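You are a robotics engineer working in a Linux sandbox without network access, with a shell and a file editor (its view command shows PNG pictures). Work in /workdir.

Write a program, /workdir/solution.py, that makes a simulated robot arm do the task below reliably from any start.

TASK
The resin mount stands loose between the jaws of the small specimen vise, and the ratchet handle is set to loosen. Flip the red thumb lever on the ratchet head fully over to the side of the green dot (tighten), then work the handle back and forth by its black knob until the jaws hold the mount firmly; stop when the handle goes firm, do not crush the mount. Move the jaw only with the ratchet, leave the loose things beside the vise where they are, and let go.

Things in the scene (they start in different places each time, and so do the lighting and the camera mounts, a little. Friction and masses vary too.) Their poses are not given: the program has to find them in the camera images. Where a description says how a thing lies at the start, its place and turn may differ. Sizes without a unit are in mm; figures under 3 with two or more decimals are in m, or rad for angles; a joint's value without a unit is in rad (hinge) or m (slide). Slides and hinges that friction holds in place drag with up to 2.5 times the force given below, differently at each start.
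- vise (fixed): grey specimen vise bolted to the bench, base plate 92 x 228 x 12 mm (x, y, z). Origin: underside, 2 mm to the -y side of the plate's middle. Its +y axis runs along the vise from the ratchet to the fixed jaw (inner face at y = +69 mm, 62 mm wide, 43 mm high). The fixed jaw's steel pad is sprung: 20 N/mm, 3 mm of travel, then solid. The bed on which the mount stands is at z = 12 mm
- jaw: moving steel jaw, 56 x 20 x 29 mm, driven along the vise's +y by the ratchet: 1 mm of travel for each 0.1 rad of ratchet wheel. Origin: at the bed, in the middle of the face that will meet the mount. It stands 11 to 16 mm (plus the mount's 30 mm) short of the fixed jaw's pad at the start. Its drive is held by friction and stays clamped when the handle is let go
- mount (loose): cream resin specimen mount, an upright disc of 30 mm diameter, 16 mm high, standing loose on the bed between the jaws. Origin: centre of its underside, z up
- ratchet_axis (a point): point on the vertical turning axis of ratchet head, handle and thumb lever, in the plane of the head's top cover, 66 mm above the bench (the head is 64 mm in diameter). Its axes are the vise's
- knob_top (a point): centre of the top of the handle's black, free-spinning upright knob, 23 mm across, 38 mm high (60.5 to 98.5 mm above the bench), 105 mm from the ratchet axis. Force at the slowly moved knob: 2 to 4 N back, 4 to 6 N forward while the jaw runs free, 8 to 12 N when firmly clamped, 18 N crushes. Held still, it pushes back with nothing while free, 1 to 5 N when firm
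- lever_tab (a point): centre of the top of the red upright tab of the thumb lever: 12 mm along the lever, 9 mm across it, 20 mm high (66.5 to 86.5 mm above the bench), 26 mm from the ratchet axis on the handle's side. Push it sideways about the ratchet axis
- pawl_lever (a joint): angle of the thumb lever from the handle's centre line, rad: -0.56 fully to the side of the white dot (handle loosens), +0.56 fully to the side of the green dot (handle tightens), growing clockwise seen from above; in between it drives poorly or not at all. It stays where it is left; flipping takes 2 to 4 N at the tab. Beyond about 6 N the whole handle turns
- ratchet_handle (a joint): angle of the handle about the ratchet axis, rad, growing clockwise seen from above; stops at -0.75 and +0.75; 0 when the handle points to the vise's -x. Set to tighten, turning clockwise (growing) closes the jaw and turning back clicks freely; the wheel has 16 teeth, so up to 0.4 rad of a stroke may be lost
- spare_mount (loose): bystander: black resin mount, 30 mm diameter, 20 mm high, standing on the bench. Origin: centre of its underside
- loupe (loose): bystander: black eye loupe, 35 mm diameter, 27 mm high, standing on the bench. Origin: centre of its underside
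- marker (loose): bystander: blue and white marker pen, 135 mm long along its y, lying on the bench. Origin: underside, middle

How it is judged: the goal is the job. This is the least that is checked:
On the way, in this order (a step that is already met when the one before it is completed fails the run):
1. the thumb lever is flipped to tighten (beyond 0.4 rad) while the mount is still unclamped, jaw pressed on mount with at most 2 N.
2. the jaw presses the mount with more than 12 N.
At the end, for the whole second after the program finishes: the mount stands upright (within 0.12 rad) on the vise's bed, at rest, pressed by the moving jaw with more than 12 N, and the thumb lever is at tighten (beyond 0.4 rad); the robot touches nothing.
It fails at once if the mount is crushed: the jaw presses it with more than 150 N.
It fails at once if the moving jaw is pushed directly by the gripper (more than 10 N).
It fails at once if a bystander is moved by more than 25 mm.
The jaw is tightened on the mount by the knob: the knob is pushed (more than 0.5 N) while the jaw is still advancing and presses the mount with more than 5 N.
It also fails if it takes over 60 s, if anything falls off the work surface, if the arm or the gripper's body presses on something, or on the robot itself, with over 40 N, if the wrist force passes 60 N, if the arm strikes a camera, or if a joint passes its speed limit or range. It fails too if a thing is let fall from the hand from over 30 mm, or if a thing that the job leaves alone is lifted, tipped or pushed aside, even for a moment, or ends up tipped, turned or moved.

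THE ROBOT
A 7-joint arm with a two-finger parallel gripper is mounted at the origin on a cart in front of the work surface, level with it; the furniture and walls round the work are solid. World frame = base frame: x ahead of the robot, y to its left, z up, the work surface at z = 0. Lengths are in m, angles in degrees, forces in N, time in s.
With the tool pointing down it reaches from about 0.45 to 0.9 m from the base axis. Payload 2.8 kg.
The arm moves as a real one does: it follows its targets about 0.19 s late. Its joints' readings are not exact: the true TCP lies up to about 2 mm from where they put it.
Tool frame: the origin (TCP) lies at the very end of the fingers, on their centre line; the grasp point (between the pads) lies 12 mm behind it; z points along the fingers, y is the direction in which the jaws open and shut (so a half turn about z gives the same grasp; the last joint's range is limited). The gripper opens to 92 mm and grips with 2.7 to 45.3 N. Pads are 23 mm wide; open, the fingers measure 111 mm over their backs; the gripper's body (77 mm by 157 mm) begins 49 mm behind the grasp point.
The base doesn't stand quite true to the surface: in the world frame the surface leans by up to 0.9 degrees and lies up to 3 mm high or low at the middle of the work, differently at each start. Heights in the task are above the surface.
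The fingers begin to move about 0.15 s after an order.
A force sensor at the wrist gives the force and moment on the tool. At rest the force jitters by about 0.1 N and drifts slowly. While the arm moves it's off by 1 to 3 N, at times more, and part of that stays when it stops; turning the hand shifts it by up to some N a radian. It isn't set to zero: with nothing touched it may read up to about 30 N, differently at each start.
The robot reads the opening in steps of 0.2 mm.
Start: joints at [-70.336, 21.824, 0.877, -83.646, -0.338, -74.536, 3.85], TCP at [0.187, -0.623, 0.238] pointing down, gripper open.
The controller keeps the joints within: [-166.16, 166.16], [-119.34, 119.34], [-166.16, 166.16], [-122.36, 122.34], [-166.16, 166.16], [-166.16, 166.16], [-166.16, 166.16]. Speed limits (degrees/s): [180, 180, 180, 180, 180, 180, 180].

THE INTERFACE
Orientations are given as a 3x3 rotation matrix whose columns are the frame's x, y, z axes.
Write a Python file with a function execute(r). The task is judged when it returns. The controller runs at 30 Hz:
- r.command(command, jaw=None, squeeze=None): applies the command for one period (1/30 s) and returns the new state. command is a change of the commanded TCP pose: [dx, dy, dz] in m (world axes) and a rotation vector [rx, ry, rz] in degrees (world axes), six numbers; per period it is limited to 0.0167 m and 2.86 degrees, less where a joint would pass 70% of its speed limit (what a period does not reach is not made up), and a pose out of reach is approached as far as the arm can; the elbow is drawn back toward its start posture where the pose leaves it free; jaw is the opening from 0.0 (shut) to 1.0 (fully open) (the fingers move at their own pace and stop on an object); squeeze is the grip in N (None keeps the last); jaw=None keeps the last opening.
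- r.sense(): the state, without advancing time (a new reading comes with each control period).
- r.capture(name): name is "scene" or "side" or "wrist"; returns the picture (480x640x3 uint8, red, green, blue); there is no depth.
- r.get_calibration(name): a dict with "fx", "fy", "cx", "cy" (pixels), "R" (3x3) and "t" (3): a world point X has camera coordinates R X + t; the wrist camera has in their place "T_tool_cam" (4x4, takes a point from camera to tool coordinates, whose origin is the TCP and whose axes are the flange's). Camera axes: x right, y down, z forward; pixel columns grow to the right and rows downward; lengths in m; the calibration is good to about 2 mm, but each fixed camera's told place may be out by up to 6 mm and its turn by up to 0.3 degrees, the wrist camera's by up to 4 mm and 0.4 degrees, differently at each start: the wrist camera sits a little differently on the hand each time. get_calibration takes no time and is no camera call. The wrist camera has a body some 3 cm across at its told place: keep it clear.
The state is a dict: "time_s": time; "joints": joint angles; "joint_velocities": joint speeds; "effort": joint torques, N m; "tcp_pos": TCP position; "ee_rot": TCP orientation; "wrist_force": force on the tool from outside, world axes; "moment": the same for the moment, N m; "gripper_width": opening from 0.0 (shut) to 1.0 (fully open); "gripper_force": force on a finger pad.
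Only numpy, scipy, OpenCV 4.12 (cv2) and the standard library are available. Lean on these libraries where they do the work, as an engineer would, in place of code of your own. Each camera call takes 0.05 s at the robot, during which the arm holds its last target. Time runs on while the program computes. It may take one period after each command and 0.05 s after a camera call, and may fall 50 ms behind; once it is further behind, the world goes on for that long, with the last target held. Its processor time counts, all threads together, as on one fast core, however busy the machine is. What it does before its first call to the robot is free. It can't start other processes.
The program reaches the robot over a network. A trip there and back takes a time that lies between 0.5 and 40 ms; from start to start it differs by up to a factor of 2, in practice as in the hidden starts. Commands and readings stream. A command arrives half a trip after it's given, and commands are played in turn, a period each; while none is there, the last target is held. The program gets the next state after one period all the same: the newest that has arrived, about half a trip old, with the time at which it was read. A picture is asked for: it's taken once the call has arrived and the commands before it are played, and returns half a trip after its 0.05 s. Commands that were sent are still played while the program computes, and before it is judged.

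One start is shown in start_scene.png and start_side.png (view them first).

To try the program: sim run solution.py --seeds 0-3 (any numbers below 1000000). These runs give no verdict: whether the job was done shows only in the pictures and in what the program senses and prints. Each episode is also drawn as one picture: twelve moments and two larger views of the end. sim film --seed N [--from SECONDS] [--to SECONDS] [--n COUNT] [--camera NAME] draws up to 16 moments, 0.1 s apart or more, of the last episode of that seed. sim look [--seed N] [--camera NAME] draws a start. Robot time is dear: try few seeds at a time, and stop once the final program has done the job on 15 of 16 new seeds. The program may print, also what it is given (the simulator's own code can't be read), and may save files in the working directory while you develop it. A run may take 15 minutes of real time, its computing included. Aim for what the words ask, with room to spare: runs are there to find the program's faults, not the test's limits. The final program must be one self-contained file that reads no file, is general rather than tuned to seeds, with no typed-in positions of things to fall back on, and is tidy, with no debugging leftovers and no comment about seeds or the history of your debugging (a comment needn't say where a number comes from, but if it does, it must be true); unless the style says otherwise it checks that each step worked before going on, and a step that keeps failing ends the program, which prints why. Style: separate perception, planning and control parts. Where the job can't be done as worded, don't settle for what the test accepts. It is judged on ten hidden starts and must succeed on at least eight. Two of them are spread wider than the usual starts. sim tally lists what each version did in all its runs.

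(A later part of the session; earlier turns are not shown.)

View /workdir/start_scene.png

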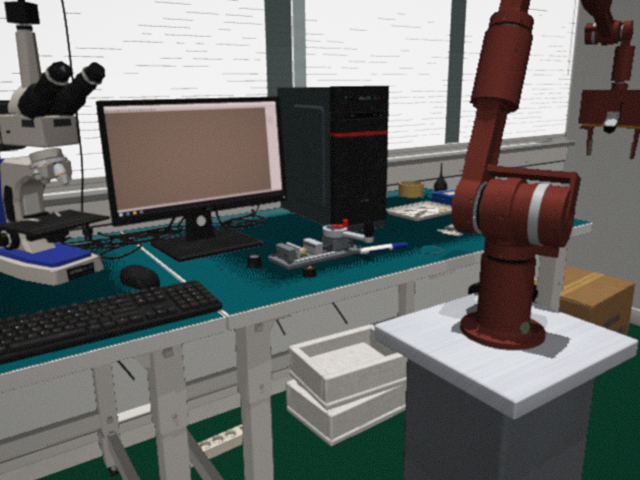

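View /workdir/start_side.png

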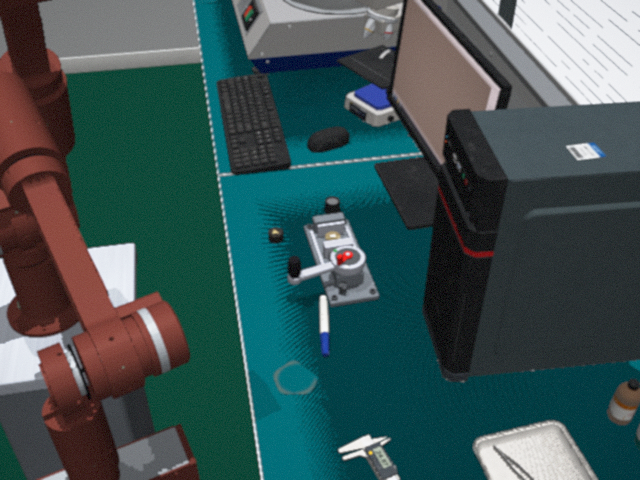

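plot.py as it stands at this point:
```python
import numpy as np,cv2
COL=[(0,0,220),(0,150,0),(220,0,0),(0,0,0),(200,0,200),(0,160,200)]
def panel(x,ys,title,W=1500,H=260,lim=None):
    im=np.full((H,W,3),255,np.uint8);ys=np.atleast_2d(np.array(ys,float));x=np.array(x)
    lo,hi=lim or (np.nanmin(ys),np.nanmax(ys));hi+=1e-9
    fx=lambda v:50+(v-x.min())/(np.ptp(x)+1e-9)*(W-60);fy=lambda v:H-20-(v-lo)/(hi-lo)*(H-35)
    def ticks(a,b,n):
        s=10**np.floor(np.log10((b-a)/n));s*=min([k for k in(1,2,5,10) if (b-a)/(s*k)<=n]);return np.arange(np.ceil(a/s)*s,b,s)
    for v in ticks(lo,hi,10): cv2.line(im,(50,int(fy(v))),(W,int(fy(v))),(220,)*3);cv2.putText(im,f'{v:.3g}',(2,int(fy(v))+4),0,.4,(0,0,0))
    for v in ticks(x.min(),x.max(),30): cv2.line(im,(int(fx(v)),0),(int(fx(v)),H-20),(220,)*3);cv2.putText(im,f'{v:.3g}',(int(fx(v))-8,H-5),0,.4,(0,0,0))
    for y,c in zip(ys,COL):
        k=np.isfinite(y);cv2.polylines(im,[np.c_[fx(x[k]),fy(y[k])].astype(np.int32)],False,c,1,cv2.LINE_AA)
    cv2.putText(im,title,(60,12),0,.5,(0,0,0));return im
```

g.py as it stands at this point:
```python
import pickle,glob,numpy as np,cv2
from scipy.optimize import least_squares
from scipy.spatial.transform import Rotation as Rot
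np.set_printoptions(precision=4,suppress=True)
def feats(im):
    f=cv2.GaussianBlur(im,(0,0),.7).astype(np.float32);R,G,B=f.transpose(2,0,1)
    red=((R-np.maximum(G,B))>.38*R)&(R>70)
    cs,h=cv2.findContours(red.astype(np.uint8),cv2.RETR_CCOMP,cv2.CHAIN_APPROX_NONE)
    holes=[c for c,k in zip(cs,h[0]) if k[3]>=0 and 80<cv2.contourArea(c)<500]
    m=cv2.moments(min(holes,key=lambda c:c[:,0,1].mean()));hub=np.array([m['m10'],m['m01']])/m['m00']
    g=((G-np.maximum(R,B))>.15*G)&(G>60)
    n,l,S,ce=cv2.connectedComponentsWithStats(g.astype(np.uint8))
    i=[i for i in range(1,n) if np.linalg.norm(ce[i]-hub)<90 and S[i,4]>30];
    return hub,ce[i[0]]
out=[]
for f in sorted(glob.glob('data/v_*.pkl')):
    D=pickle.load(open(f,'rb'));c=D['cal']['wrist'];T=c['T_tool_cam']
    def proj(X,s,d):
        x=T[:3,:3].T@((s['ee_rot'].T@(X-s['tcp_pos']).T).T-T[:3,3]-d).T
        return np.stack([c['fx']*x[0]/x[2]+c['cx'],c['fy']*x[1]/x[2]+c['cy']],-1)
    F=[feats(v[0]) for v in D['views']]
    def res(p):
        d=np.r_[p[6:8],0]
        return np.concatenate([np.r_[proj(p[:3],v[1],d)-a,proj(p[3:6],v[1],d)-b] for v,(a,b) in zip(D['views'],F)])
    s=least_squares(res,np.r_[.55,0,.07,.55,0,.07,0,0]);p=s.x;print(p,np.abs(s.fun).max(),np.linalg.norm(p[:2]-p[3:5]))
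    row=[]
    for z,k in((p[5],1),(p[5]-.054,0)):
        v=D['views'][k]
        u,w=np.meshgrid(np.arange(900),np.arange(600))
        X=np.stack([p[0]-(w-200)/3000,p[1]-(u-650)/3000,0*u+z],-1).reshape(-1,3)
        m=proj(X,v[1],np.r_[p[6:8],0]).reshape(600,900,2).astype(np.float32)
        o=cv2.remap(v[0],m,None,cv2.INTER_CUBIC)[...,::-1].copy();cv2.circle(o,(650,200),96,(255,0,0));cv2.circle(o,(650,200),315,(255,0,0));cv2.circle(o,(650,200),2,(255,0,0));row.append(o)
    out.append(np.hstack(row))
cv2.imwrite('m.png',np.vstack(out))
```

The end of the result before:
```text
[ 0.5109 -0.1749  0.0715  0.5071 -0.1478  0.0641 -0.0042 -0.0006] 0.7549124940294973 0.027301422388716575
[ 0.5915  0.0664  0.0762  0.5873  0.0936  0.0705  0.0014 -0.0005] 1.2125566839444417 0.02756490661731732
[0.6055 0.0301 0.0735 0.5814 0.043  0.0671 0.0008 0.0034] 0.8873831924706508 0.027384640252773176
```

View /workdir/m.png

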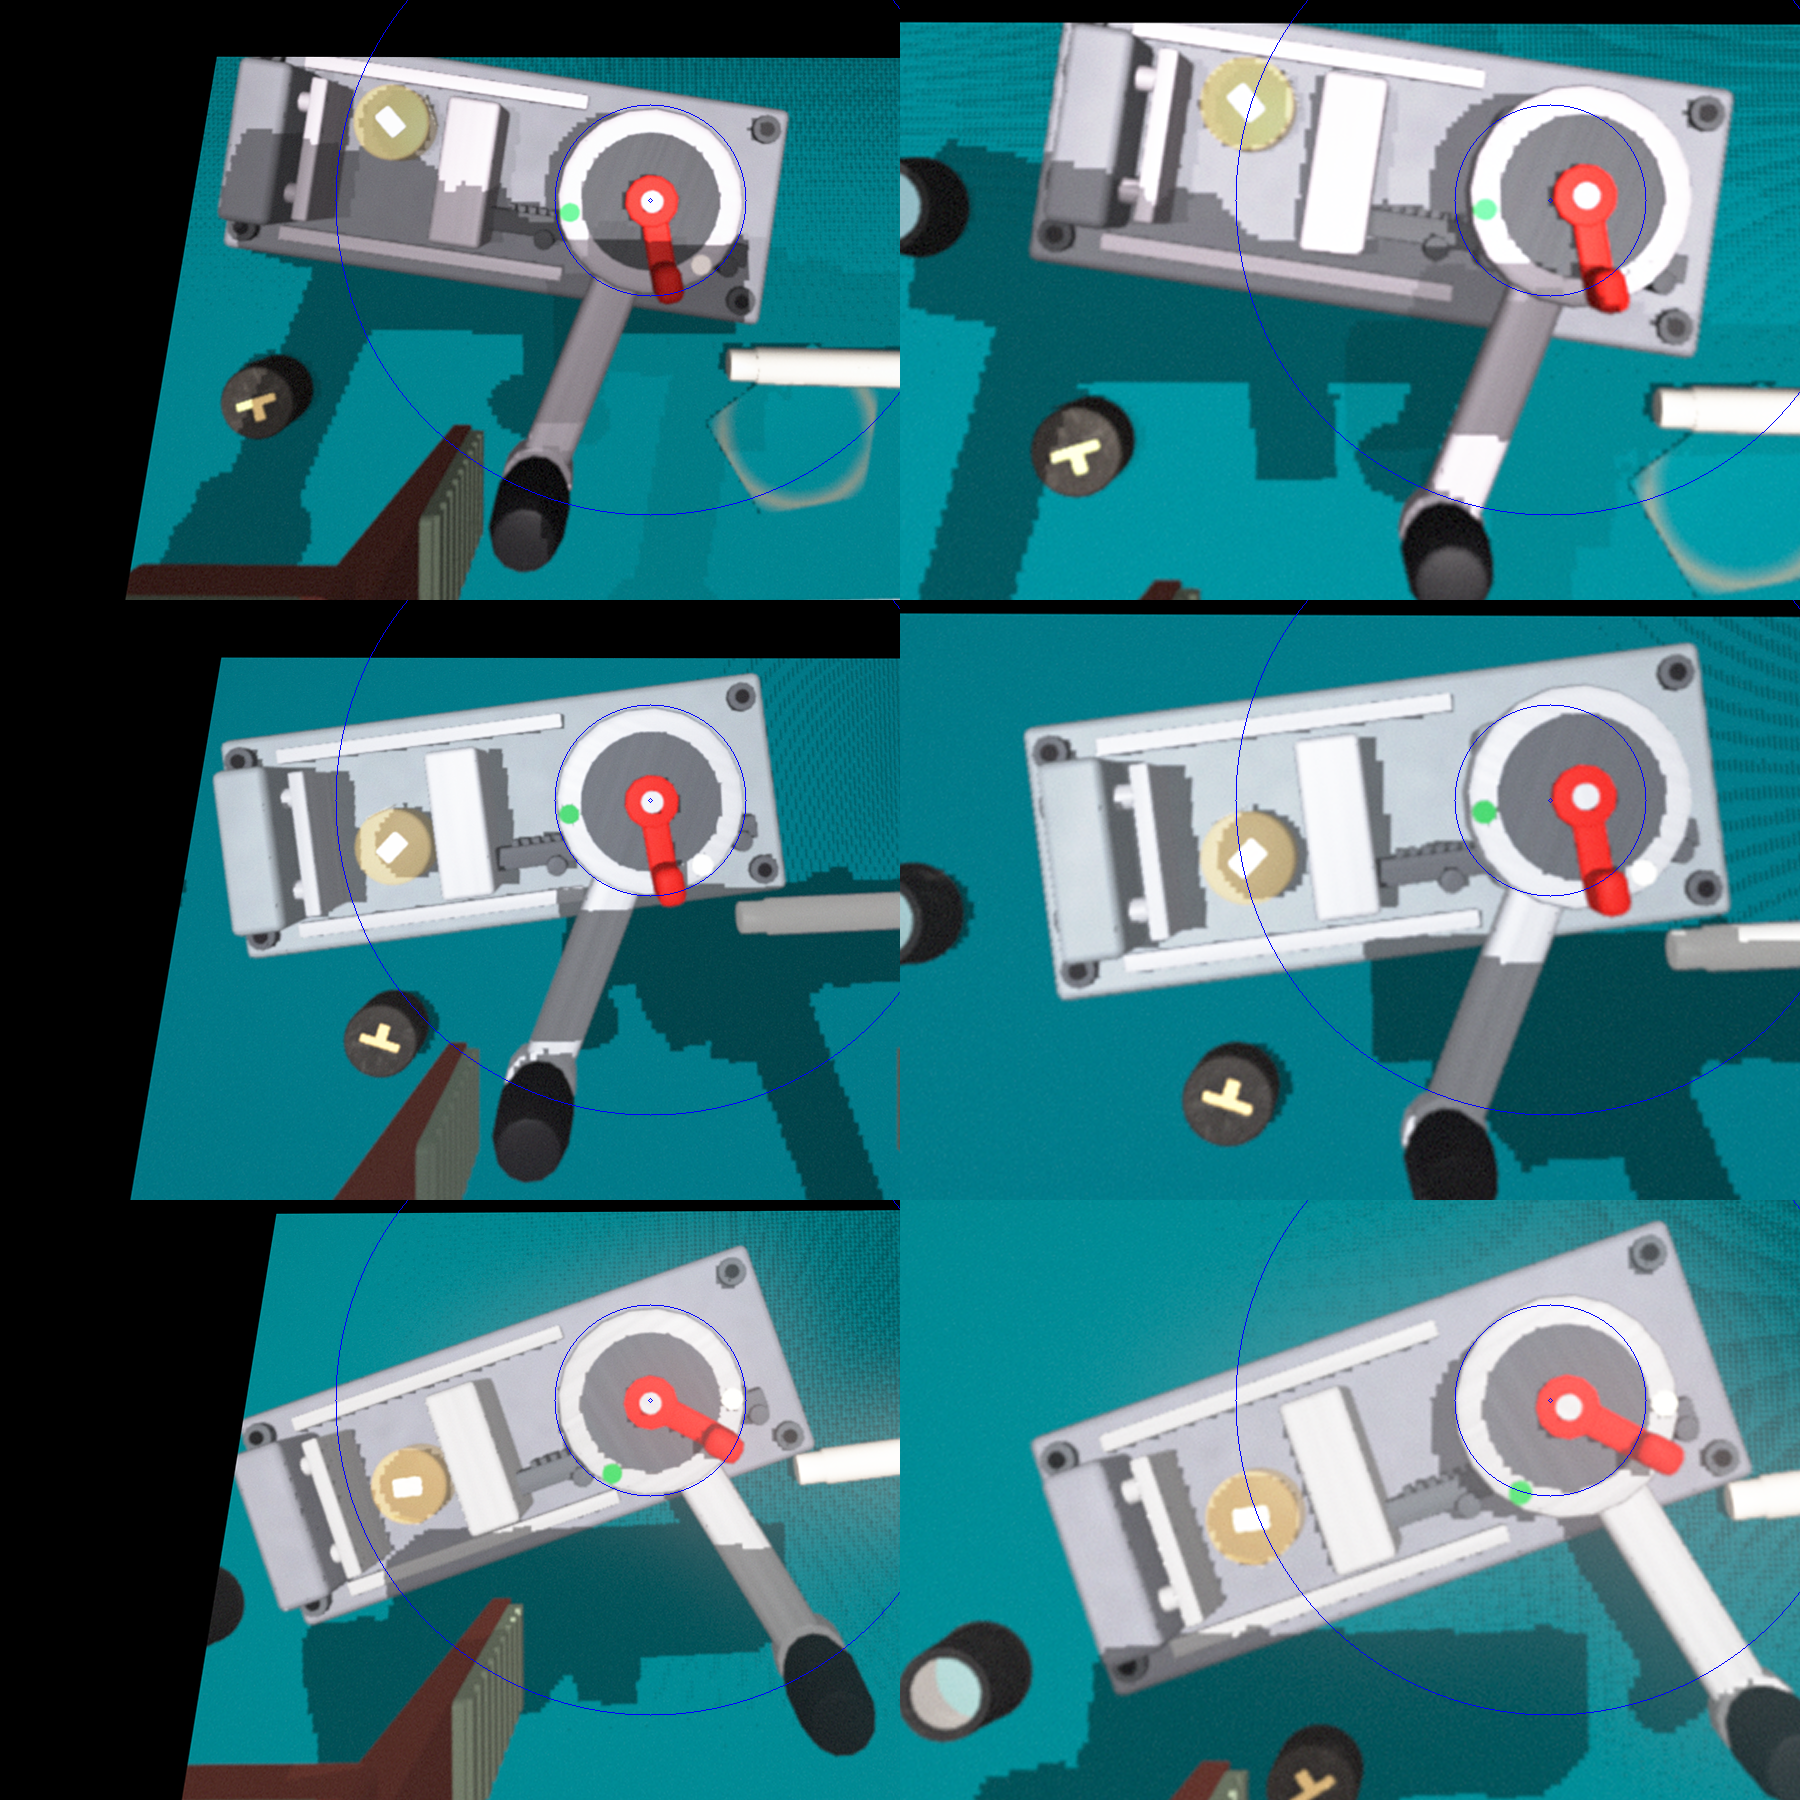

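```bash
cd /workdir; cat > solution.py <<'E'
"""Set a ratchet vise to tighten and clamp the specimen mount with its handle.

Directions in the bench plane are "bearings": rad, clockwise seen from above, 0 along
the world's -x, so that they grow the way the handle and lever angles do.
Lengths are in m, forces in N, times in s.
"""
from collections import deque
from dataclasses import dataclass

import cv2
import numpy as np
from scipy.optimize import least_squares
from scipy.spatial.transform import Rotation

# The vise. Heights are above the bench.
HEAD_Z, HEAD_RADIUS = 0.066, 0.032
SCREW_Z = 0.073                      # bright screw in the lever's hub
DOT_Z, DOT_RADIUS, DOT_ANGLE = 0.0665, 0.0274, 1.04    # green dot
LEVER_Z, LEVER_END = 0.0715, 0.56
TAB_RADIUS, TAB_WIDTH = 0.026, 0.009
KNOB_RADIUS, KNOB_WIDTH, KNOB_MID_Z = 0.105, 0.023, 0.080
HANDLE_END, TOOTH = 0.75, 2 * np.pi / 16
PLATE_Z, PLATE_HALF_WIDTH, PLATE_SPAN = 0.012, 0.046, (-0.055, 0.173)

# The robot.
DT, LAG, MAX_OPENING = 1 / 30, 0.19, 0.092
UP = np.array([0.0, 0.0, 1.0])


class StepFailed(Exception):
    """A step did not work; the message says why."""


def radial(bearing):
    return np.stack([-np.cos(bearing), np.sin(bearing), np.zeros_like(bearing)], -1)


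def clockwise(bearing):
    return radial(bearing + np.pi / 2)


def bearing_of(vector):
    return np.arctan2(vector[..., 1], -vector[..., 0])


def wrap(angle):
    return (angle + np.pi) % (2 * np.pi) - np.pi


# ------------------------------------------------------------------------ perception

@dataclass
class Camera:
    """A pinhole camera whose pose is given from camera to world."""
    focal: np.ndarray
    centre: np.ndarray
    rot: np.ndarray
    pos: np.ndarray

    @classmethod
    def fixed(cls, cal):
        rot = np.asarray(cal["R"]).T
        return cls(np.array([cal["fx"], cal["fy"]]), np.array([cal["cx"], cal["cy"]]),
                   rot, -rot @ cal["t"])

    def project(self, points):
        local = (points - self.pos) @ self.rot
        return local[..., :2] / local[..., 2:] * self.focal + self.centre

    def on_plane(self, pixels, z):
        xy = (np.asarray(pixels, float) - self.centre) / self.focal
        rays = np.concatenate([xy, np.ones_like(xy[..., :1])], -1) @ self.rot.T
        return self.pos + rays * (z - self.pos[2]) / rays[..., 2:]

    def pixels_per_metre(self, point):
        return self.focal[0] / ((point - self.pos) @ self.rot[:, 2])

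    def sample(self, channel, points):
        """Values of a one-channel picture at rows of world points, NaN outside it."""
        return cv2.remap(channel, np.float32(self.project(points)), None, cv2.INTER_LINEAR,
                         borderValue=np.nan)


@dataclass
class WristView:
    image: np.ndarray
    cal: dict
    tcp_pos: np.ndarray
    tcp_rot: np.ndarray
    screw_px: np.ndarray = None
    dot_px: np.ndarray = None

    def camera(self, mount_error=np.zeros(3)):
        cal, mount = self.cal, np.asarray(self.cal["T_tool_cam"])
        return Camera(np.array([cal["fx"], cal["fy"]]), np.array([cal["cx"], cal["cy"]]),
                      self.tcp_rot @ mount[:3, :3],
                      self.tcp_pos + self.tcp_rot @ (mount[:3, 3] + mount_error))


def smooth(image):
    return cv2.GaussianBlur(image.astype(np.float32), (0, 0), 0.7)


def dominance(image, channel):
    """The share by which one colour channel exceeds both of the others."""
    planes = list(cv2.split(image))
    own = planes.pop(channel)
    return (own - np.maximum(*planes)) / np.maximum(own, 60)


def greyness(image):
    """1 on bare metal, 0 on the blue-green bench mat, in light and shadow alike."""
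    red, green, blue = cv2.split(image)
    return np.clip((red / (np.maximum(green, blue) + 1) - 0.45) / 0.3, 0, 1)


def blobs(mask):
    """(centroid, area, longer side) of each connected patch, in pixels."""
    _, _, stats, centroids = cv2.connectedComponentsWithStats(np.uint8(mask))
    return [(c, s[4], max(s[2], s[3])) for c, s in zip(centroids[1:], stats[1:])]


def find_lever_roughly(image, camera):
    """The thumb lever in a fixed camera: a small red patch ringed by bright metal."""
    image = smooth(image)
    metal = greyness(image) * (image.min(axis=2) > 70)
    ring = 0.8 * HEAD_RADIUS * radial(np.linspace(0, 2 * np.pi, 24, endpoint=False))
    best, best_score = None, 0.1
    for pixel, area, length in blobs(dominance(image, 0) > 0.4):
        point = camera.on_plane(pixel, LEVER_Z)
        scale = camera.pixels_per_metre(point)
        if not 0.35 < np.hypot(*point[:2]) < 0.95 or length > 0.06 * scale:
            continue
        size = min(area / scale ** 2 / 4e-4, 1)
        score = size * np.nan_to_num(camera.sample(metal, (point + ring)[None])).mean()
        if score > best_score:
            best, best_score = point, score
    if best is None:
        raise StepFailed("the red thumb lever is not seen in the side camera")
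    return best


def find_screw(view, near):
    """Pixel of the screw in the lever's hub: a round hole in the red patch."""
    camera, redness = view.camera(), dominance(view.image, 0)
    for level in (0.35, 0.25, 0.45):
        contours, tree = cv2.findContours(np.uint8(redness > level), cv2.RETR_CCOMP,
                                          cv2.CHAIN_APPROX_NONE)
        holes = []
        for i, contour in enumerate(contours):
            if tree[0, i, 3] < 0 or len(contour) < 16:
                continue
            pixel, sides, _ = cv2.fitEllipse(contour)
            point = camera.on_plane(pixel, SCREW_Z)
            short, long = np.sort(sides) / camera.pixels_per_metre(point)
            distance = np.linalg.norm((point - near)[:2])
            if 0.005 < short and long < min(0.011, 1.35 * short) and distance < 0.06:
                holes.append((distance, pixel))
        if holes:
            return np.array(min(holes)[1])
    raise StepFailed("the lever's hub is not seen in the wrist camera")


def find_green_dot(view):
    camera, greenness = view.camera(), dominance(view.image, 1)
    axis = camera.on_plane(view.screw_px, SCREW_Z)
    for level in (0.15, 0.08):
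        dots = []
        for pixel, area, length in blobs(greenness > level):
            if area < 25:
                continue
            point = camera.on_plane(pixel, DOT_Z)
            on_rim = abs(np.linalg.norm((point - axis)[:2]) - DOT_RADIUS) < 0.004
            if on_rim and 0.004 < length / camera.pixels_per_metre(point) < 0.011:
                dots.append((area, tuple(pixel)))
        if dots:
            return np.array(max(dots)[1])
    raise StepFailed("the green dot is not seen in the wrist camera")


class Ratchet:
    """What is known of the ratchet, refined with each wrist view.

    Views with the hand turned differently also reveal the wrist camera's mounting error.
    """

    def __init__(self, rough_position):
        self.foot = rough_position * [1, 1, 0]    # where the axis meets the bench
        self.mount_error = np.zeros(3)
        self.views = []
        self.handle = None                        # bearing of the handle
        self.lever = None                         # lever angle from the handle
        self.centre = None                        # bearing of the handle at mid-travel

    def point(self, radius, bearing, z):
        return self.foot + radius * radial(bearing) + z * UP

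    def update(self, view):
        view.screw_px = find_screw(view, self.foot)
        view.dot_px = find_green_dot(view)
        self._fit_axis(self.views + [view])
        self.views.append(view)
        camera = view.camera(self.mount_error)
        axis = self._locate(camera, view.screw_px, SCREW_Z)
        dot = self._locate(camera, view.dot_px, DOT_Z)
        self.handle = wrap(bearing_of(dot - axis) - DOT_ANGLE)
        self.lever = self._lever_angle(view.image, camera, axis)
        if self.centre is None:
            self.centre = self._plate_bearing(view.image, camera)

    def knob_is_seen(self):
        """Whether the last view is black where the handle's bearing puts the knob."""
        view = self.views[-1]
        rim = 0.25 * KNOB_WIDTH * radial(np.linspace(0, 2 * np.pi, 12, endpoint=False))
        points = self.point(KNOB_RADIUS, self.handle, KNOB_MID_Z) + rim
        values = view.camera(self.mount_error).sample(view.image.max(axis=2), points[None])
        return np.mean(values < 85) > 0.7

    def _locate(self, camera, pixels, z):
        return camera.on_plane(pixels, self.foot[2] + z)

    def _fit_axis(self, views):
        def residuals(x):
            foot, mount_error = x[:3], x[3:]
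            out = [[foot[2] / 0.0025], mount_error / 0.0025]
            for view in views:
                camera = view.camera(mount_error)
                screw = camera.on_plane(view.screw_px, foot[2] + SCREW_Z)
                dot = camera.on_plane(view.dot_px, foot[2] + DOT_Z)
                out.append((screw - foot)[:2] / 0.0005)
                out.append([(np.linalg.norm((dot - screw)[:2]) - DOT_RADIUS) / 0.0003])
            return np.concatenate(out)

        fit = least_squares(residuals, np.r_[self.foot, self.mount_error], method="lm")
        if np.abs(fit.fun).max() > 8:
            raise StepFailed("the wrist views disagree on where the ratchet is")
        self.foot, self.mount_error = fit.x[:3], fit.x[3:]

    def _lever_angle(self, image, camera, axis):
        """From the red pixels of the lever's flat arm, between hub and tab."""
        pixels = np.argwhere(dominance(image, 0) > 0.35)[:, ::-1]
        spokes = (self._locate(camera, pixels, LEVER_Z) - axis)[:, :2]
        lengths = np.linalg.norm(spokes, axis=1)
        arm = spokes[(lengths > 0.011) & (lengths < 0.018)]
        if len(arm) < 30:
            raise StepFailed("the lever's arm is not seen in the wrist camera")
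        return wrap(bearing_of(arm.mean(axis=0)) - self.handle)

    def _plate_bearing(self, image, camera):
        """The turn at which the base plate's long edges best part metal from mat."""
        bearings = self.handle + np.arange(-1, 1, 0.005) * (HANDLE_END + 0.15)
        along = np.linspace(*PLATE_SPAN, 40)[None, :, None] * clockwise(bearings)[:, None]
        grey, steps = greyness(image), []
        for side in (-1, 1):
            across = side * radial(bearings)[:, None]
            edge = self.foot + PLATE_Z * UP + along + PLATE_HALF_WIDTH * across
            for gap in (0.0015, 0.003, 0.005):
                steps.append(camera.sample(grey, edge - gap * across)
                             - camera.sample(grey, edge + gap * across))
        scores = np.nan_to_num(steps).mean(axis=(0, 2))
        if scores.max() < 0.25:
            raise StepFailed("the vise's base plate is not seen in the wrist camera")
        return bearings[scores > scores.max() - 0.03].mean()


# -------------------------------------------------------------------------- planning

CLEAR_Z = 0.135          # fingertips pass over the knob
FLIP_Z = 0.076           # fingertips beside the tab, clear of the head
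GRIP_Z = 0.071           # fingertips round the knob, clear of the handle
FLIP_OPENING, KNOB_OPENING = 0.034, 0.052
FLIP_OVERRUN = 0.14      # rad past the lever's end, to take up errors of position
SWING = 1.5 * TOOTH + 0.05    # half a stroke: three teeth click on each way back


@dataclass
class Pose:
    """The hand pointing down; at bearing b its x axis is opposite to radial(b)."""
    pos: np.ndarray
    bearing: float

    @property
    def rot(self):
        return np.column_stack([-radial(self.bearing), -clockwise(self.bearing), -UP])

    def at_height(self, z):
        return Pose(np.array([*self.pos[:2], z]), self.bearing)


def ease(u):
    """Minimum-jerk progress, which keeps the arm from swaying."""
    return u ** 3 * (10 - 15 * u + 6 * u * u)


def viewing_pose(point, bearing, z, cal):
    """The pose with the fingertips at height z and the wrist camera above a point."""
    pose = Pose(point, bearing)
    return Pose(point - pose.rot @ np.asarray(cal["T_tool_cam"])[:3, 3], bearing).at_height(z)


def transit_waypoint(start, goal):
    """Bends the way to the vise toward the base, away from what stands on the bench."""
    middle = sum(p[:2] / np.linalg.norm(p[:2]) for p in (start, goal))
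    return np.array([*(0.52 * middle / np.linalg.norm(middle)), max(start[2], goal[2])])


def flip_pose(ratchet, bearing, gap=0.0):
    """Fingers astride the tab at a bearing, the pushing pad a gap short of its side."""
    lead = (FLIP_OPENING - TAB_WIDTH) / 2 - gap
    return Pose(ratchet.point(TAB_RADIUS, bearing, FLIP_Z) + lead * clockwise(bearing), bearing)


def knob_pose(ratchet):
    return Pose(ratchet.point(KNOB_RADIUS, ratchet.handle, GRIP_Z), ratchet.centre)


# --------------------------------------------------------------------------- control

BUMP_FORCE = 15.0        # in a move that should touch nothing
FLIP_FORCE = 8.0         # at the tab: the lever is at its end
KNOB_SQUEEZE = 22.0
FIRM_RISE = 4.0          # at the knob, over the free-running force
FIRM_LIMIT = 12.5        # at the knob, whatever the free-running force


class Arm:
    """Streams poses to the robot and keeps track of the force on the hand."""

    def __init__(self, robot):
        self.robot = robot
        self.state = robot.sense()
        self._sent_pos, self._sent_rot = self.state["tcp_pos"], self.state["ee_rot"]
        self.target = Pose(self._sent_pos, bearing_of(-self._sent_rot[:, 0]))
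        self._forces = deque([self.state["wrist_force"]], maxlen=15)
        self._bias = self.state["wrist_force"]

    @property
    def pos(self):
        return self.state["tcp_pos"]

    @property
    def opening(self):
        return self.state["gripper_width"] * MAX_OPENING

    def force(self, periods=3):
        return np.mean(list(self._forces)[-periods:], axis=0) - self._bias

    def tare(self):
        self._bias = self._bias + self.force(6)

    def send(self, pose, **grip):
        turn = Rotation.from_matrix(pose.rot @ self._sent_rot.T).as_rotvec(degrees=True)
        self.state = self.robot.command(np.r_[pose.pos - self._sent_pos, turn], **grip)
        self.target, self._sent_pos, self._sent_rot = pose, pose.pos, pose.rot
        self._forces.append(self.state["wrist_force"])

    def hold(self, seconds):
        for _ in range(round(seconds / DT)):
            self.send(self.target)

    def set_fingers(self, opening, squeeze=None):
        self.send(self.target, jaw=opening / MAX_OPENING, squeeze=squeeze)

    def follow(self, path, seconds, stop=None):
        """Run along path(0..1); True if it ended early because stop() said so."""
        for u in np.linspace(0, 1, round(seconds / DT) + 1)[1:]:
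            self.send(path(ease(u)))
            if stop and stop():
                return True
        return False

    def move(self, goal, seconds, via=None, limit=BUMP_FORCE):
        """A free move, straight or bent toward via, that backs off if it meets something."""
        start = self.target
        via = (start.pos + goal.pos) / 2 if via is None else via
        turn = wrap(goal.bearing - start.bearing)
        trail = []

        def path(u):
            trail.append(Pose((1 - u) ** 2 * start.pos + 2 * u * (1 - u) * via + u * u * goal.pos,
                              start.bearing + u * turn))
            return trail[-1]

        if self.follow(path, seconds, lambda: np.linalg.norm(self.force()) > limit):
            for pose in trail[::-2][:10]:
                self.send(pose)
            raise StepFailed("the hand met something on a free move")

    def settle(self):
        """Wait until the arm is still, then take the next move from where it really is."""
        self.hold(LAG)
        recent = deque(maxlen=7)
        for _ in range(30):
            self.send(self.target)
            recent.append(self.pos)
            if len(recent) == recent.maxlen and np.ptp(recent, axis=0).max() < 0.0004:
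                break
        self._sent_pos, self._sent_rot = np.mean(recent, axis=0), self.state["ee_rot"]
        self.target = Pose(self._sent_pos, bearing_of(-self._sent_rot[:, 0]))

    def look(self):
        self.settle()
        before = self.pos
        image = self.robot.capture("wrist")
        self.send(self.target)
        return WristView(smooth(image), self.robot.get_calibration("wrist"),
                         (before + self.pos) / 2, self.state["ee_rot"])

    def descend(self, goal):
        """Come down on a pose from straight above it."""
        self.move(goal.at_height(goal.pos[2] + 0.035), 1.2)
        self.settle()
        self.tare()
        self.move(goal.at_height(goal.pos[2] + 0.025), 0.4, limit=6.0)
        self.move(goal, 0.9, limit=6.0)
        self.hold(0.4)

    def rise(self):
        self.move(self.target.at_height(max(CLEAR_Z, self.target.pos[2])), 0.9, limit=np.inf)


class Crank:
    """Carries the gripped knob round the axis, yielding to radial and vertical force."""

    def __init__(self, arm, ratchet):
        self.arm, self.centre = arm, ratchet.centre
        self.pivot = arm.target.pos - KNOB_RADIUS * radial(ratchet.handle)
        self.goal = ratchet.handle - ratchet.centre    # commanded handle angle
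        self.speed = 0.0

    @property
    def angle(self):
        return wrap(bearing_of(self.arm.pos - self.pivot) - self.centre)

    def push(self, periods=4):
        """Clockwise force that the hand puts on the knob."""
        return -self.arm.force(periods) @ clockwise(self.centre + self.angle)

    def step(self, speed):
        self.speed += np.clip(speed - self.speed, -2.5 * DT, 2.5 * DT)
        self.goal += self.speed * DT
        outward, force = radial(self.centre + self.angle), self.arm.force()
        self.pivot = self.pivot + 0.0004 * DT * ((force @ outward) * outward + force[2] * UP)
        self.arm.send(Pose(self.pivot + KNOB_RADIUS * radial(self.centre + self.goal),
                           self.arm.target.bearing))
        if np.linalg.norm(force) > 25:
            raise StepFailed("the handle binds")
        if self.arm.opening < 0.6 * KNOB_WIDTH:
            raise StepFailed("the knob slipped from the fingers")

    def step_toward(self, end, speed):
        """One period toward an angle, slowing down to it; False once it is reached."""
        left = end - self.goal
        if abs(left) < 0.004:
            self.speed = 0.0
            return False
        self.step(np.sign(left) * min(speed, np.sqrt(2.0 * abs(left))))
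        return True

    def pause(self, seconds):
        self.speed = 0.0
        for _ in range(round(seconds / DT)):
            self.step(0.0)


# -------------------------------------------------------------------------- the task

def survey(arm):
    robot = arm.robot
    rough = find_lever_roughly(robot.capture("side"), Camera.fixed(robot.get_calibration("side")))
    ratchet = Ratchet(rough)
    overview = viewing_pose(rough + [0.03, 0.05, 0], 0.0, 0.2, robot.get_calibration("wrist"))
    arm.set_fingers(MAX_OPENING)
    arm.move(overview, 3.6, via=transit_waypoint(arm.pos, overview.pos))
    ratchet.update(arm.look())
    inspect(arm, ratchet, -0.85)
    return ratchet


def inspect(arm, ratchet, bearing):
    arm.move(viewing_pose(ratchet.foot, bearing, CLEAR_Z, arm.robot.get_calibration("wrist")), 1.3)
    ratchet.update(arm.look())
    print("view", arm.state["time_s"], ratchet.foot, ratchet.mount_error, ratchet.centre, ratchet.handle - ratchet.centre, ratchet.lever, ratchet.knob_is_seen())


def flip_lever(arm, ratchet):
    start = ratchet.handle + ratchet.lever
    end = ratchet.handle + LEVER_END + FLIP_OVERRUN
    arm.set_fingers(FLIP_OPENING, squeeze=40)
    arm.descend(flip_pose(ratchet, start, gap=0.009))
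    arm.tare()
    arm.move(flip_pose(ratchet, start), 0.6)
    arm.follow(lambda u: flip_pose(ratchet, start + u * (end - start)), 2.8,
               lambda: -arm.force() @ clockwise(arm.target.bearing) > FLIP_FORCE)
    arm.hold(0.2)
    arm.move(flip_pose(ratchet, arm.target.bearing, gap=0.008), 0.6, limit=np.inf)
    arm.rise()
    arm.set_fingers(MAX_OPENING)
    inspect(arm, ratchet, ratchet.handle)


def tighten(arm, ratchet):
    arm.set_fingers(KNOB_OPENING)
    arm.descend(knob_pose(ratchet))
    arm.tare()
    arm.set_fingers(0.0, squeeze=KNOB_SQUEEZE)
    arm.hold(1.0)
    crank = Crank(arm, ratchet)
    for stroke in range(4):
        while crank.step_toward(-SWING, 0.7):
            pass
        crank.pause(0.3)
        while crank.step_toward(SWING, 0.3):
            if crank.push() > 9:
                crank.pause(1.5)
                print("firm", arm.state["time_s"], stroke, crank.angle, crank.push())
                arm.set_fingers(KNOB_OPENING)
                arm.hold(0.8)
                arm.rise()
                return
        crank.pause(0.8)


def execute(r):
    arm = Arm(r)
    try:
        ratchet = survey(arm)
        flip_lever(arm, ratchet)
        tighten(arm, ratchet)
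        inspect(arm, ratchet, ratchet.centre)
    except StepFailed as failure:
        print("Stopped:", failure)
E
cat > wrap.txt <<'E'

_execute = execute
def execute(r):
    import pickle
    np.set_printoptions(precision=4, suppress=True)
    D = dict(log=[], pics=[], cal={c: r.get_calibration(c) for c in ('side', 'wrist')})
    class P:
        def sense(s): return r.sense()
        def get_calibration(s, n): return r.get_calibration(n)
        def capture(s, n):
            im = r.capture(n); D['pics'].append((n, im, r.sense())); return im
        def command(s, c, **k):
            st = r.command(c, **k); D['log'].append((np.array(c), k, st)); return st
    try: _execute(P())
    finally:
        name = 'data/r_%d.pkl' % int(abs(D['cal']['side']['t'][0]) * 1e5)
        pickle.dump(D, open(name, 'wb')); print(name)
E
cat > t.py <<'E'
import pickle,glob,numpy as np,cv2,time
from solution import *
np.set_printoptions(precision=4,suppress=True)
for f in sorted(glob.glob('data/v_*.pkl')):
    D=pickle.load(open(f,'rb'));cam=Camera.fixed(D['cal']['side']);t=time.process_time()
    A=find_lever_roughly(D['side'],cam);R=Ratchet(A);print(A,time.process_time()-t)
    for k in (0,2,1):
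        im,s=D['views'][k];t=time.process_time();v=WristView(smooth(im),D['cal']['wrist'],s['tcp_pos'],s['ee_rot']);R.update(v);t=time.process_time()-t
        c=v.camera(R.mount_error);bs=R.handle+np.arange(-.1,.1,.002);rim=.0115*radial(np.linspace(0,6.28,40))
        dark=np.float32(v.image.max(2)<60)
        sc=np.array([np.nanmean(c.sample(dark,np.array([R.point(.105,b,z)+rim for z in(.066,.075,.085,.092)]))) for b in bs])
        print(R.foot,R.mount_error,'%.3f %.3f lever %.3f'%(R.centre,R.handle,R.lever),R.knob_is_seen(),'knob off %.3f %.2f'%(bs[sc>sc.max()-.05].mean()-R.handle,sc.max()),'t %.2f'%t)
cam=Camera.fixed(pickle.load(open('data/v_573_65.pkl','rb'))['cal']['side'])
for i in range(10,40): print(i,find_lever_roughly(cv2.imread(f'data/side_{i}.png')[...,::-1],cam)[:2],end='; ')
E
python3 t.py
```

```text
[ 0.497  -0.1752  0.0715] 0.026753879999999897
[ 0.5154 -0.1753 -0.0006] [-0.      0.     -0.0006] 0.152 0.395 lever -0.538 True knob off -0.026 0.52 t 0.02
[ 0.5117 -0.175  -0.0007] [-0.0036 -0.0001 -0.0007] 0.152 0.390 lever -0.539 True knob off -0.008 0.69 t 0.01
[ 0.5114 -0.1749 -0.001 ] [-0.0037 -0.0005 -0.001 ] 0.152 0.392 lever -0.542 True knob off -0.013 0.73 t 0.01
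[0.5758 0.0688 0.0715] 0.02128964
[0.5908 0.0659 0.001 ] [-0.    -0.     0.001] -0.129 0.377 lever -0.530 True knob off -0.014 0.74 t 0.02
[0.592  0.0658 0.0014] [0.0012 0.0002 0.0014] -0.129 0.377 lever -0.534 True knob off -0.010 0.75 t 0.01
[0.5915 0.0663 0.0018] [ 0.0012 -0.0003  0.0018] -0.129 0.374 lever -0.537 True knob off -0.014 0.77 t 0.01
[0.6014 0.0133 0.0715] 0.019763399999999987
[0.6053 0.0337 0.0005] [ 0.     -0.      0.0005] -0.344 -0.553 lever -0.532 True knob off -0.023 0.24 t 0.02
[0.6057 0.03   0.0001] [0.0006 0.0036 0.0001] -0.344 -0.551 lever -0.531 True knob off -0.012 0.74 t 0.01
[0.6054 0.0302 0.0001] [0.0006 0.0032 0.0001] -0.344 -0.548 lever -0.550 True knob off -0.005 0.73 t 0.01
10 [ 0.5224 -0.1368]; 11 [ 0.571  -0.0649]; 12 [0.5457 0.013 ]; 13 [ 0.5062 -0.0095]; 14 [ 0.5049 -0.0572]; 15 [0.4776 0.0759]; 16 [0.5434 0.0706]; 17 [ 0.5747 -0.0552]; 18 [ 0.5187 -0.0912]; 19 [0.5121 0.0495]; 20 [ 0.5022 -0.0923]; 21 [0.5584 0.0097]; 22 [ 0.558  -0.0185]; 23 [ 0.5626 -0.0799]; 24 [ 0.5378 -0.0911]; 25 [0.5513 0.1153]; 26 [ 0.5336 -0.2118]; 27 [ 0.5358 -0.0734]; 28 [0.5899 0.0431]; 29 [0.5442 0.0358]; 30 [ 0.5224 -0.038 ]; 31 [ 0.5735 -0.0813]; 32 [0.5174 0.0626]; 33 [0.5562 0.011 ]; 34 [0.4984 0.0783]; 35 [ 0.5271 -0.035 ]; 36 [0.548  0.0429]; 37 [0.4961 0.0565]; 38 [ 0.5494 -0.0989]; 39 [0.5543 0.1273];
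```

```bash
cd /workdir; sed -i 's/0.0274, 1.04 /0.0274, 1.05 /' solution.py; cat solution.py wrap.txt > dev.py; sim run dev.py --seeds 1
cat > an.py <<'E'
import pickle,sys,numpy as np,cv2
from plot import *
D=pickle.load(open(sys.argv[1],'rb'));L=D['log'];t0=float(sys.argv[2]);t1=float(sys.argv[3])
t=np.array([s['time_s'] for c,k,s in L]);K=(t>t0)&(t<t1)
g=lambda n:np.array([s[n] for c,k,s in L])[K]
F=g('wrist_force');P=g('tcp_pos');C=np.cumsum([c[:3] for c,k,s in L],0);C=np.vstack([C[:1]]*6+[C[:-6]])[K];t=t[K]
cv2.imwrite('m.png',np.vstack([panel(t,(F-F[:5].mean(0)).T,'F',H=420),panel(t,(P-P[0]).T*1000,'pos'),panel(t,((P-P[0])-(C-C[0])).T*1000,'err',lim=(-8,8)),panel(t,[g('gripper_force'),g('gripper_width')*92],'grip',lim=(0,55))]))
ims=[im[...,::-1] for n,im,s in D['pics'] if n=='wrist']
if len(ims)%2: ims.append(ims[0]*0)
cv2.imwrite('m2.png',np.vstack([np.hstack(ims[i:i+2]) for i in range(0,len(ims),2)]))
E
python3 an.py $(ls -t data/r_*|head -1) 8 60
```

View /workdir/m.png

View /workdir/m2.png

```text
seed 1: ran (42.11 s, 0.05 s of it while the program computed)
  peaks (forces smoothed over 0.04 s; joint_speed as a share of its limit): {'wrist_N': 15.88, 'joint_speed': 0.42}
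  printed:
    view 7.325 [0.6056 0.0293 0.0001] [0.0004 0.0039 0.0001] -0.3450298095846061 -0.21505827440484077 -0.5264809826645034 True
    view 18.175 [0.6056 0.0291 0.0001] [0.0005 0.004  0.0001] -0.3450298095846061 -0.21153109414448695 0.561467062060399 True
    firm 37.0083 1 0.45332131041427415 9.861569681879432
    view 40.7583 [0.6055 0.0293 0.    ] [0.0007 0.0039 0.    ] -0.3450298095846061 0.3884810098468153 0.5621982495465976 True
    data/r_50068.pkl
seed 1 drawn, picture: /workdir/pics/film_5_1.png
1 run
```

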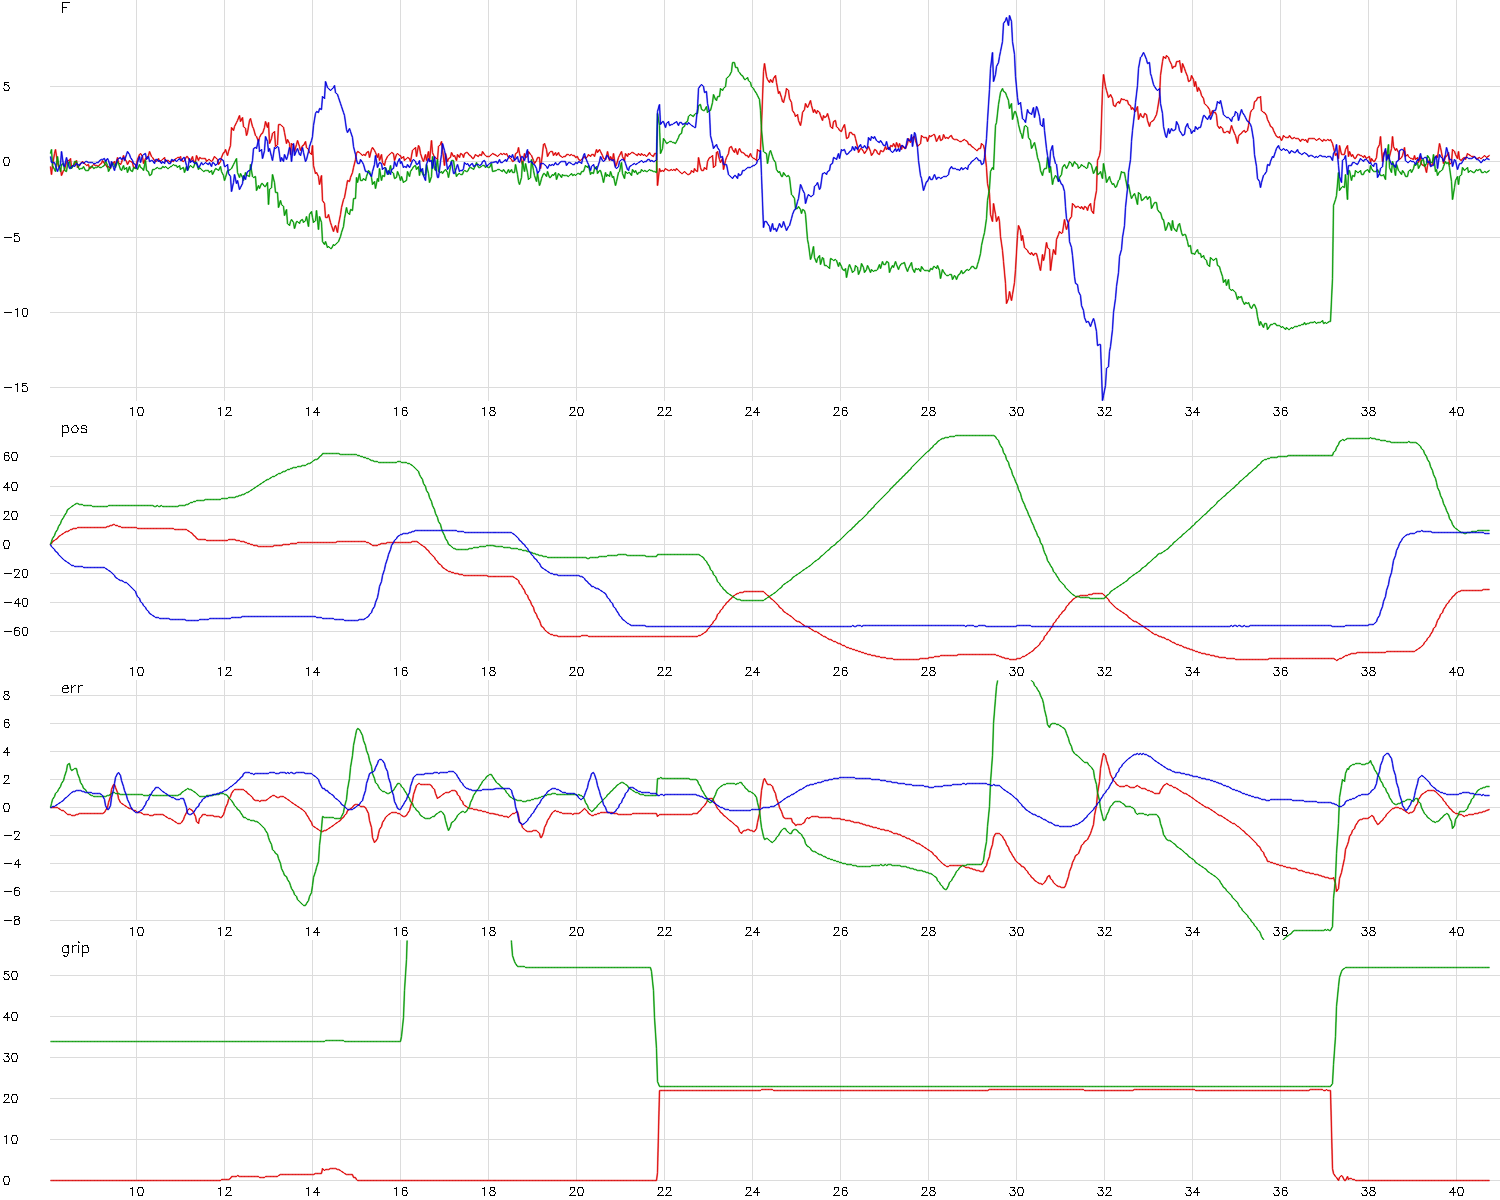

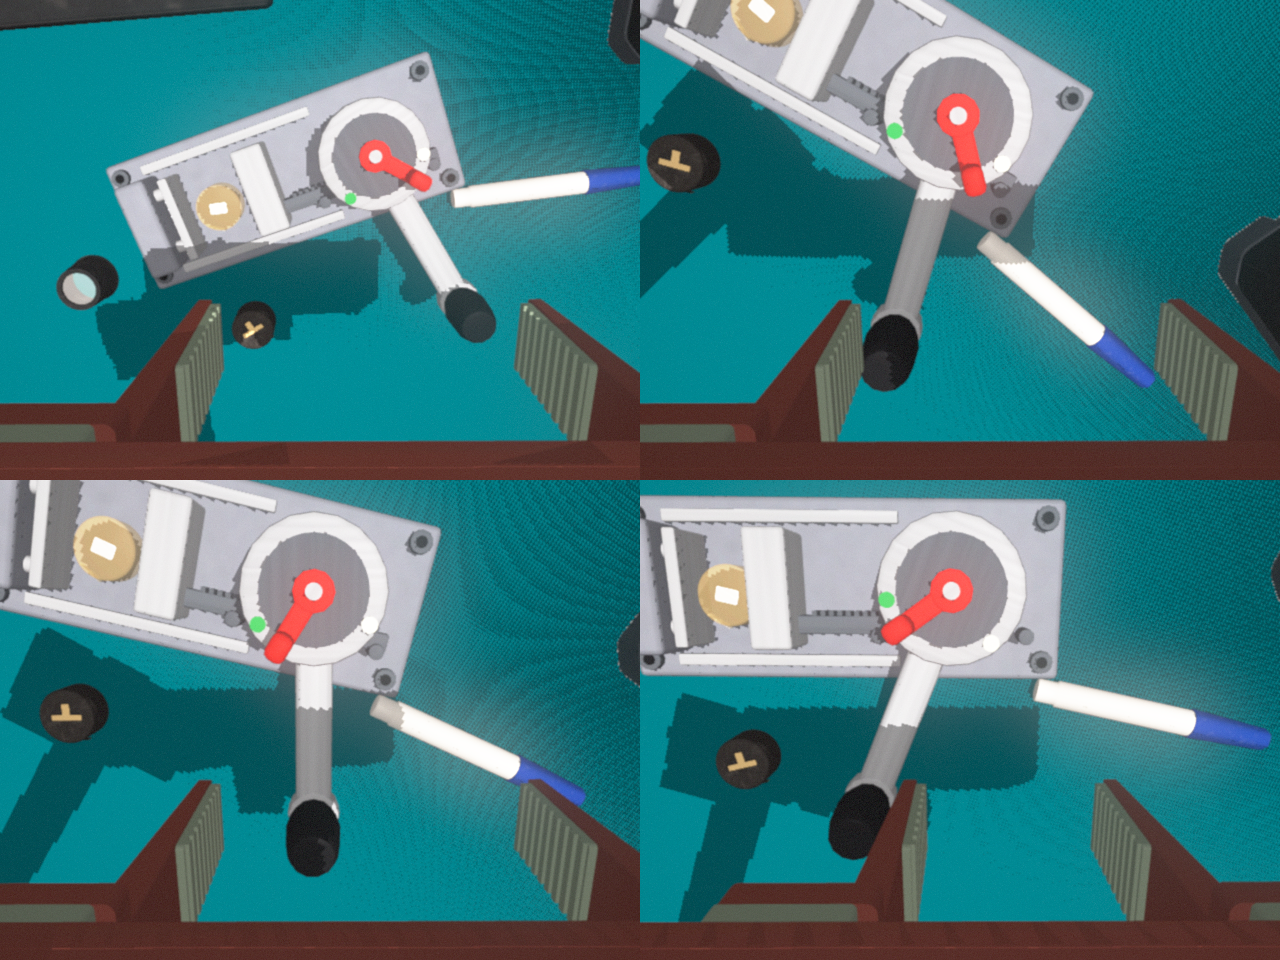

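```bash
cd /workdir; cat > an2.py <<'E'
import pickle,sys,numpy as np,cv2
from plot import *
from solution import *
from scipy.optimize import least_squares
out=[]
for f in sys.argv[1:]:
    D=pickle.load(open(f,'rb'));L=D['log']
    g=lambda n:np.array([s[n] for c,k,s in L])
    t=g('time_s');K=np.where((g('gripper_force')>8)&(g('gripper_width')<.27))[0];K=np.arange(K[0],K[-1]+25)
    F=g('wrist_force');F=F[K]-F[K[0]-12:K[0]-5].mean(0);P=g('tcp_pos')[K];t=t[K]
    s=least_squares(lambda c:np.linalg.norm(P[:-25,:2]-c,axis=1)-.105,P[0,:2]+[.1,0]);c=np.r_[s.x,0];print(c,np.abs(s.fun).max(),F[-8:].mean(0))
    b=bearing_of(P-c);ft=-(F*clockwise(b)).sum(1);fr=(F*radial(b)).sum(1)
    out+=[np.hstack([panel(t,[ft,fr,F[:,2],b*10],f+' ft fr fz 10b',W=1100,H=450),panel(b,[ft],'ft vs b',W=700,H=450)])]
cv2.imwrite('m.png',np.vstack(out))
E
python3 an2.py data/r_50068.pkl
```

View /workdir/m.png

```text
[0.60536131 0.0305083  0.        ] 0.00022578372132672775 [-0.11917169 -0.09142101 -0.00885191]
```

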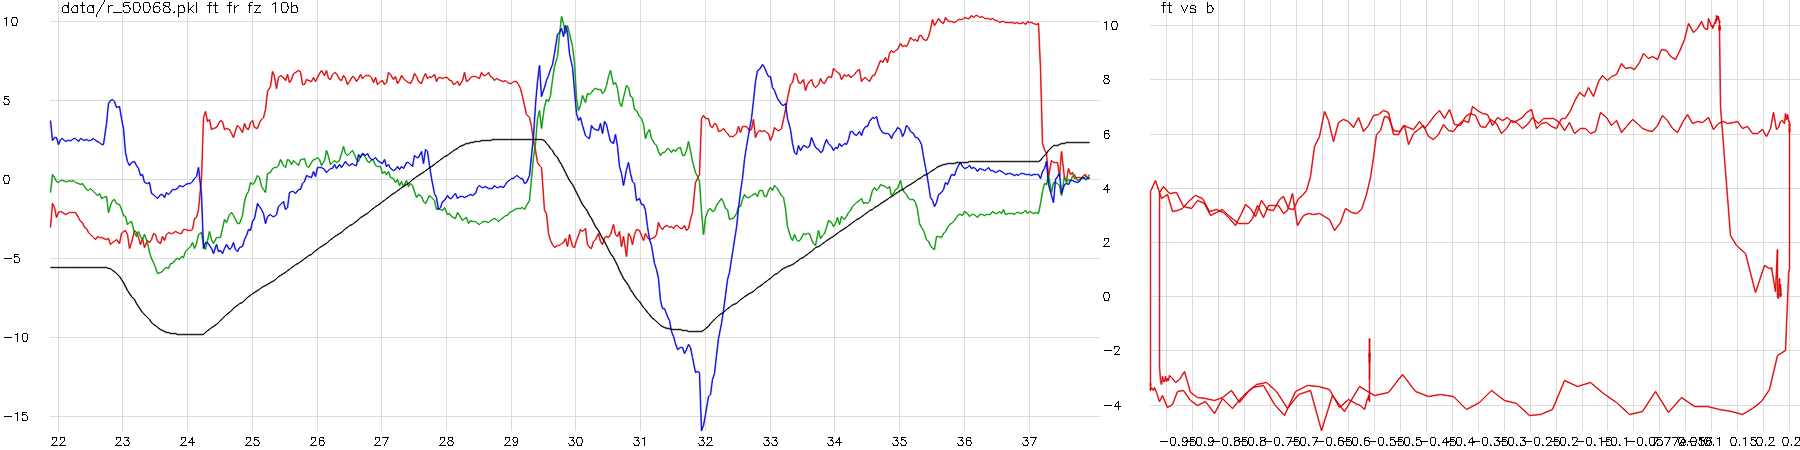

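```bash
cd /workdir; cat > k.py <<'E'
import pickle,glob,numpy as np
from scipy.optimize import least_squares
S=[s for c,k,s in pickle.load(open('data/r_50068.pkl','rb'))['log']]
for f in glob.glob('data/v_*'): S+=[s for p,s in pickle.load(open(f,'rb'))['log']]
S=S[::5]
from scipy.spatial.transform import Rotation as R
Q=np.radians([s['joints'] for s in S]);P=np.array([s['tcp_pos'] for s in S]);Z=np.array([s['ee_rot'][:,2] for s in S])
def fk(x,Q):
    h,d3,a3,a4,d5,L=x
    R3=R.from_euler('ZYZ',Q[:,:3]);R4=R3*R.from_euler('Y',-Q[:,3:4])
    return np.array([0,0,h])+R3.apply([a3,0,d3])+R4.apply([a4,0,d5])
s=least_squares(lambda x:(fk(x,Q)+x[5]*Z-P).ravel(),[.35,.5,0,0,.4,.3]);print(s.x,np.abs(s.fun).max())
h,d3,a3,a4,d5,L=s.x
for j in(-115,-118,-120,-122.36):
    d=np.linalg.norm(fk(s.x,np.radians([[0,0,0,j,0,0,0]]))[0]-[0,0,h])
    print(j,d,[np.sqrt(d*d-(z+L-h)**2).round(3) for z in(.07,.135,.2)])
E
python3 k.py
```

```text
[2.78757047 0.46059193 0.0120076  0.01531648 0.48986269 2.82726557] 0.05978834548544237
-115 0.5094116939986048 [np.float64(0.497), np.float64(0.479), np.float64(0.449)]
-118 0.4882572088215054 [np.float64(0.476), np.float64(0.456), np.float64(0.425)]
-120 0.47396992554410367 [np.float64(0.461), np.float64(0.441), np.float64(0.409)]
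-122.36 0.4569284592151408 [np.float64(0.444), np.float64(0.422), np.float64(0.389)]
```

```bash
cd /workdir; cat >> k.py <<'E'
print()
def dist(x,j): return np.sqrt(x[1]+x[2]*np.cos(j)+x[3]*np.sin(j))
s=least_squares(lambda x:np.linalg.norm(P-[0,0,x[0]],axis=1)-dist(x,Q[:,3]),[0,.4,.3,0]);print(s.x,np.abs(s.fun).max())
for j in(-115,-118,-120,-122.36):
    d=dist(s.x,np.radians(j));print(j,[np.sqrt(d*d-(z-s.x[0])**2).round(3) for z in(.07,.135,.2)])
E
python3 k.py
```

```text
[2.78757047 0.46059193 0.0120076  0.01531648 0.48986269 2.82726557] 0.05978834548544237
-115 0.5094116939986048 [np.float64(0.497), np.float64(0.479), np.float64(0.449)]
-118 0.4882572088215054 [np.float64(0.476), np.float64(0.456), np.float64(0.425)]
-120 0.47396992554410367 [np.float64(0.461), np.float64(0.441), np.float64(0.409)]
-122.36 0.4569284592151408 [np.float64(0.444), np.float64(0.422), np.float64(0.389)]

[-0.01068706  0.18524918  0.39190211 -0.25363539] 0.01120718035234436
-115 [np.float64(0.493), np.float64(0.478), np.float64(0.453)]
-118 [np.float64(0.468), np.float64(0.452), np.float64(0.425)]
-120 [np.float64(0.45), np.float64(0.433), np.float64(0.406)]
-122.36 [np.float64(0.428), np.float64(0.41), np.float64(0.381)]
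```

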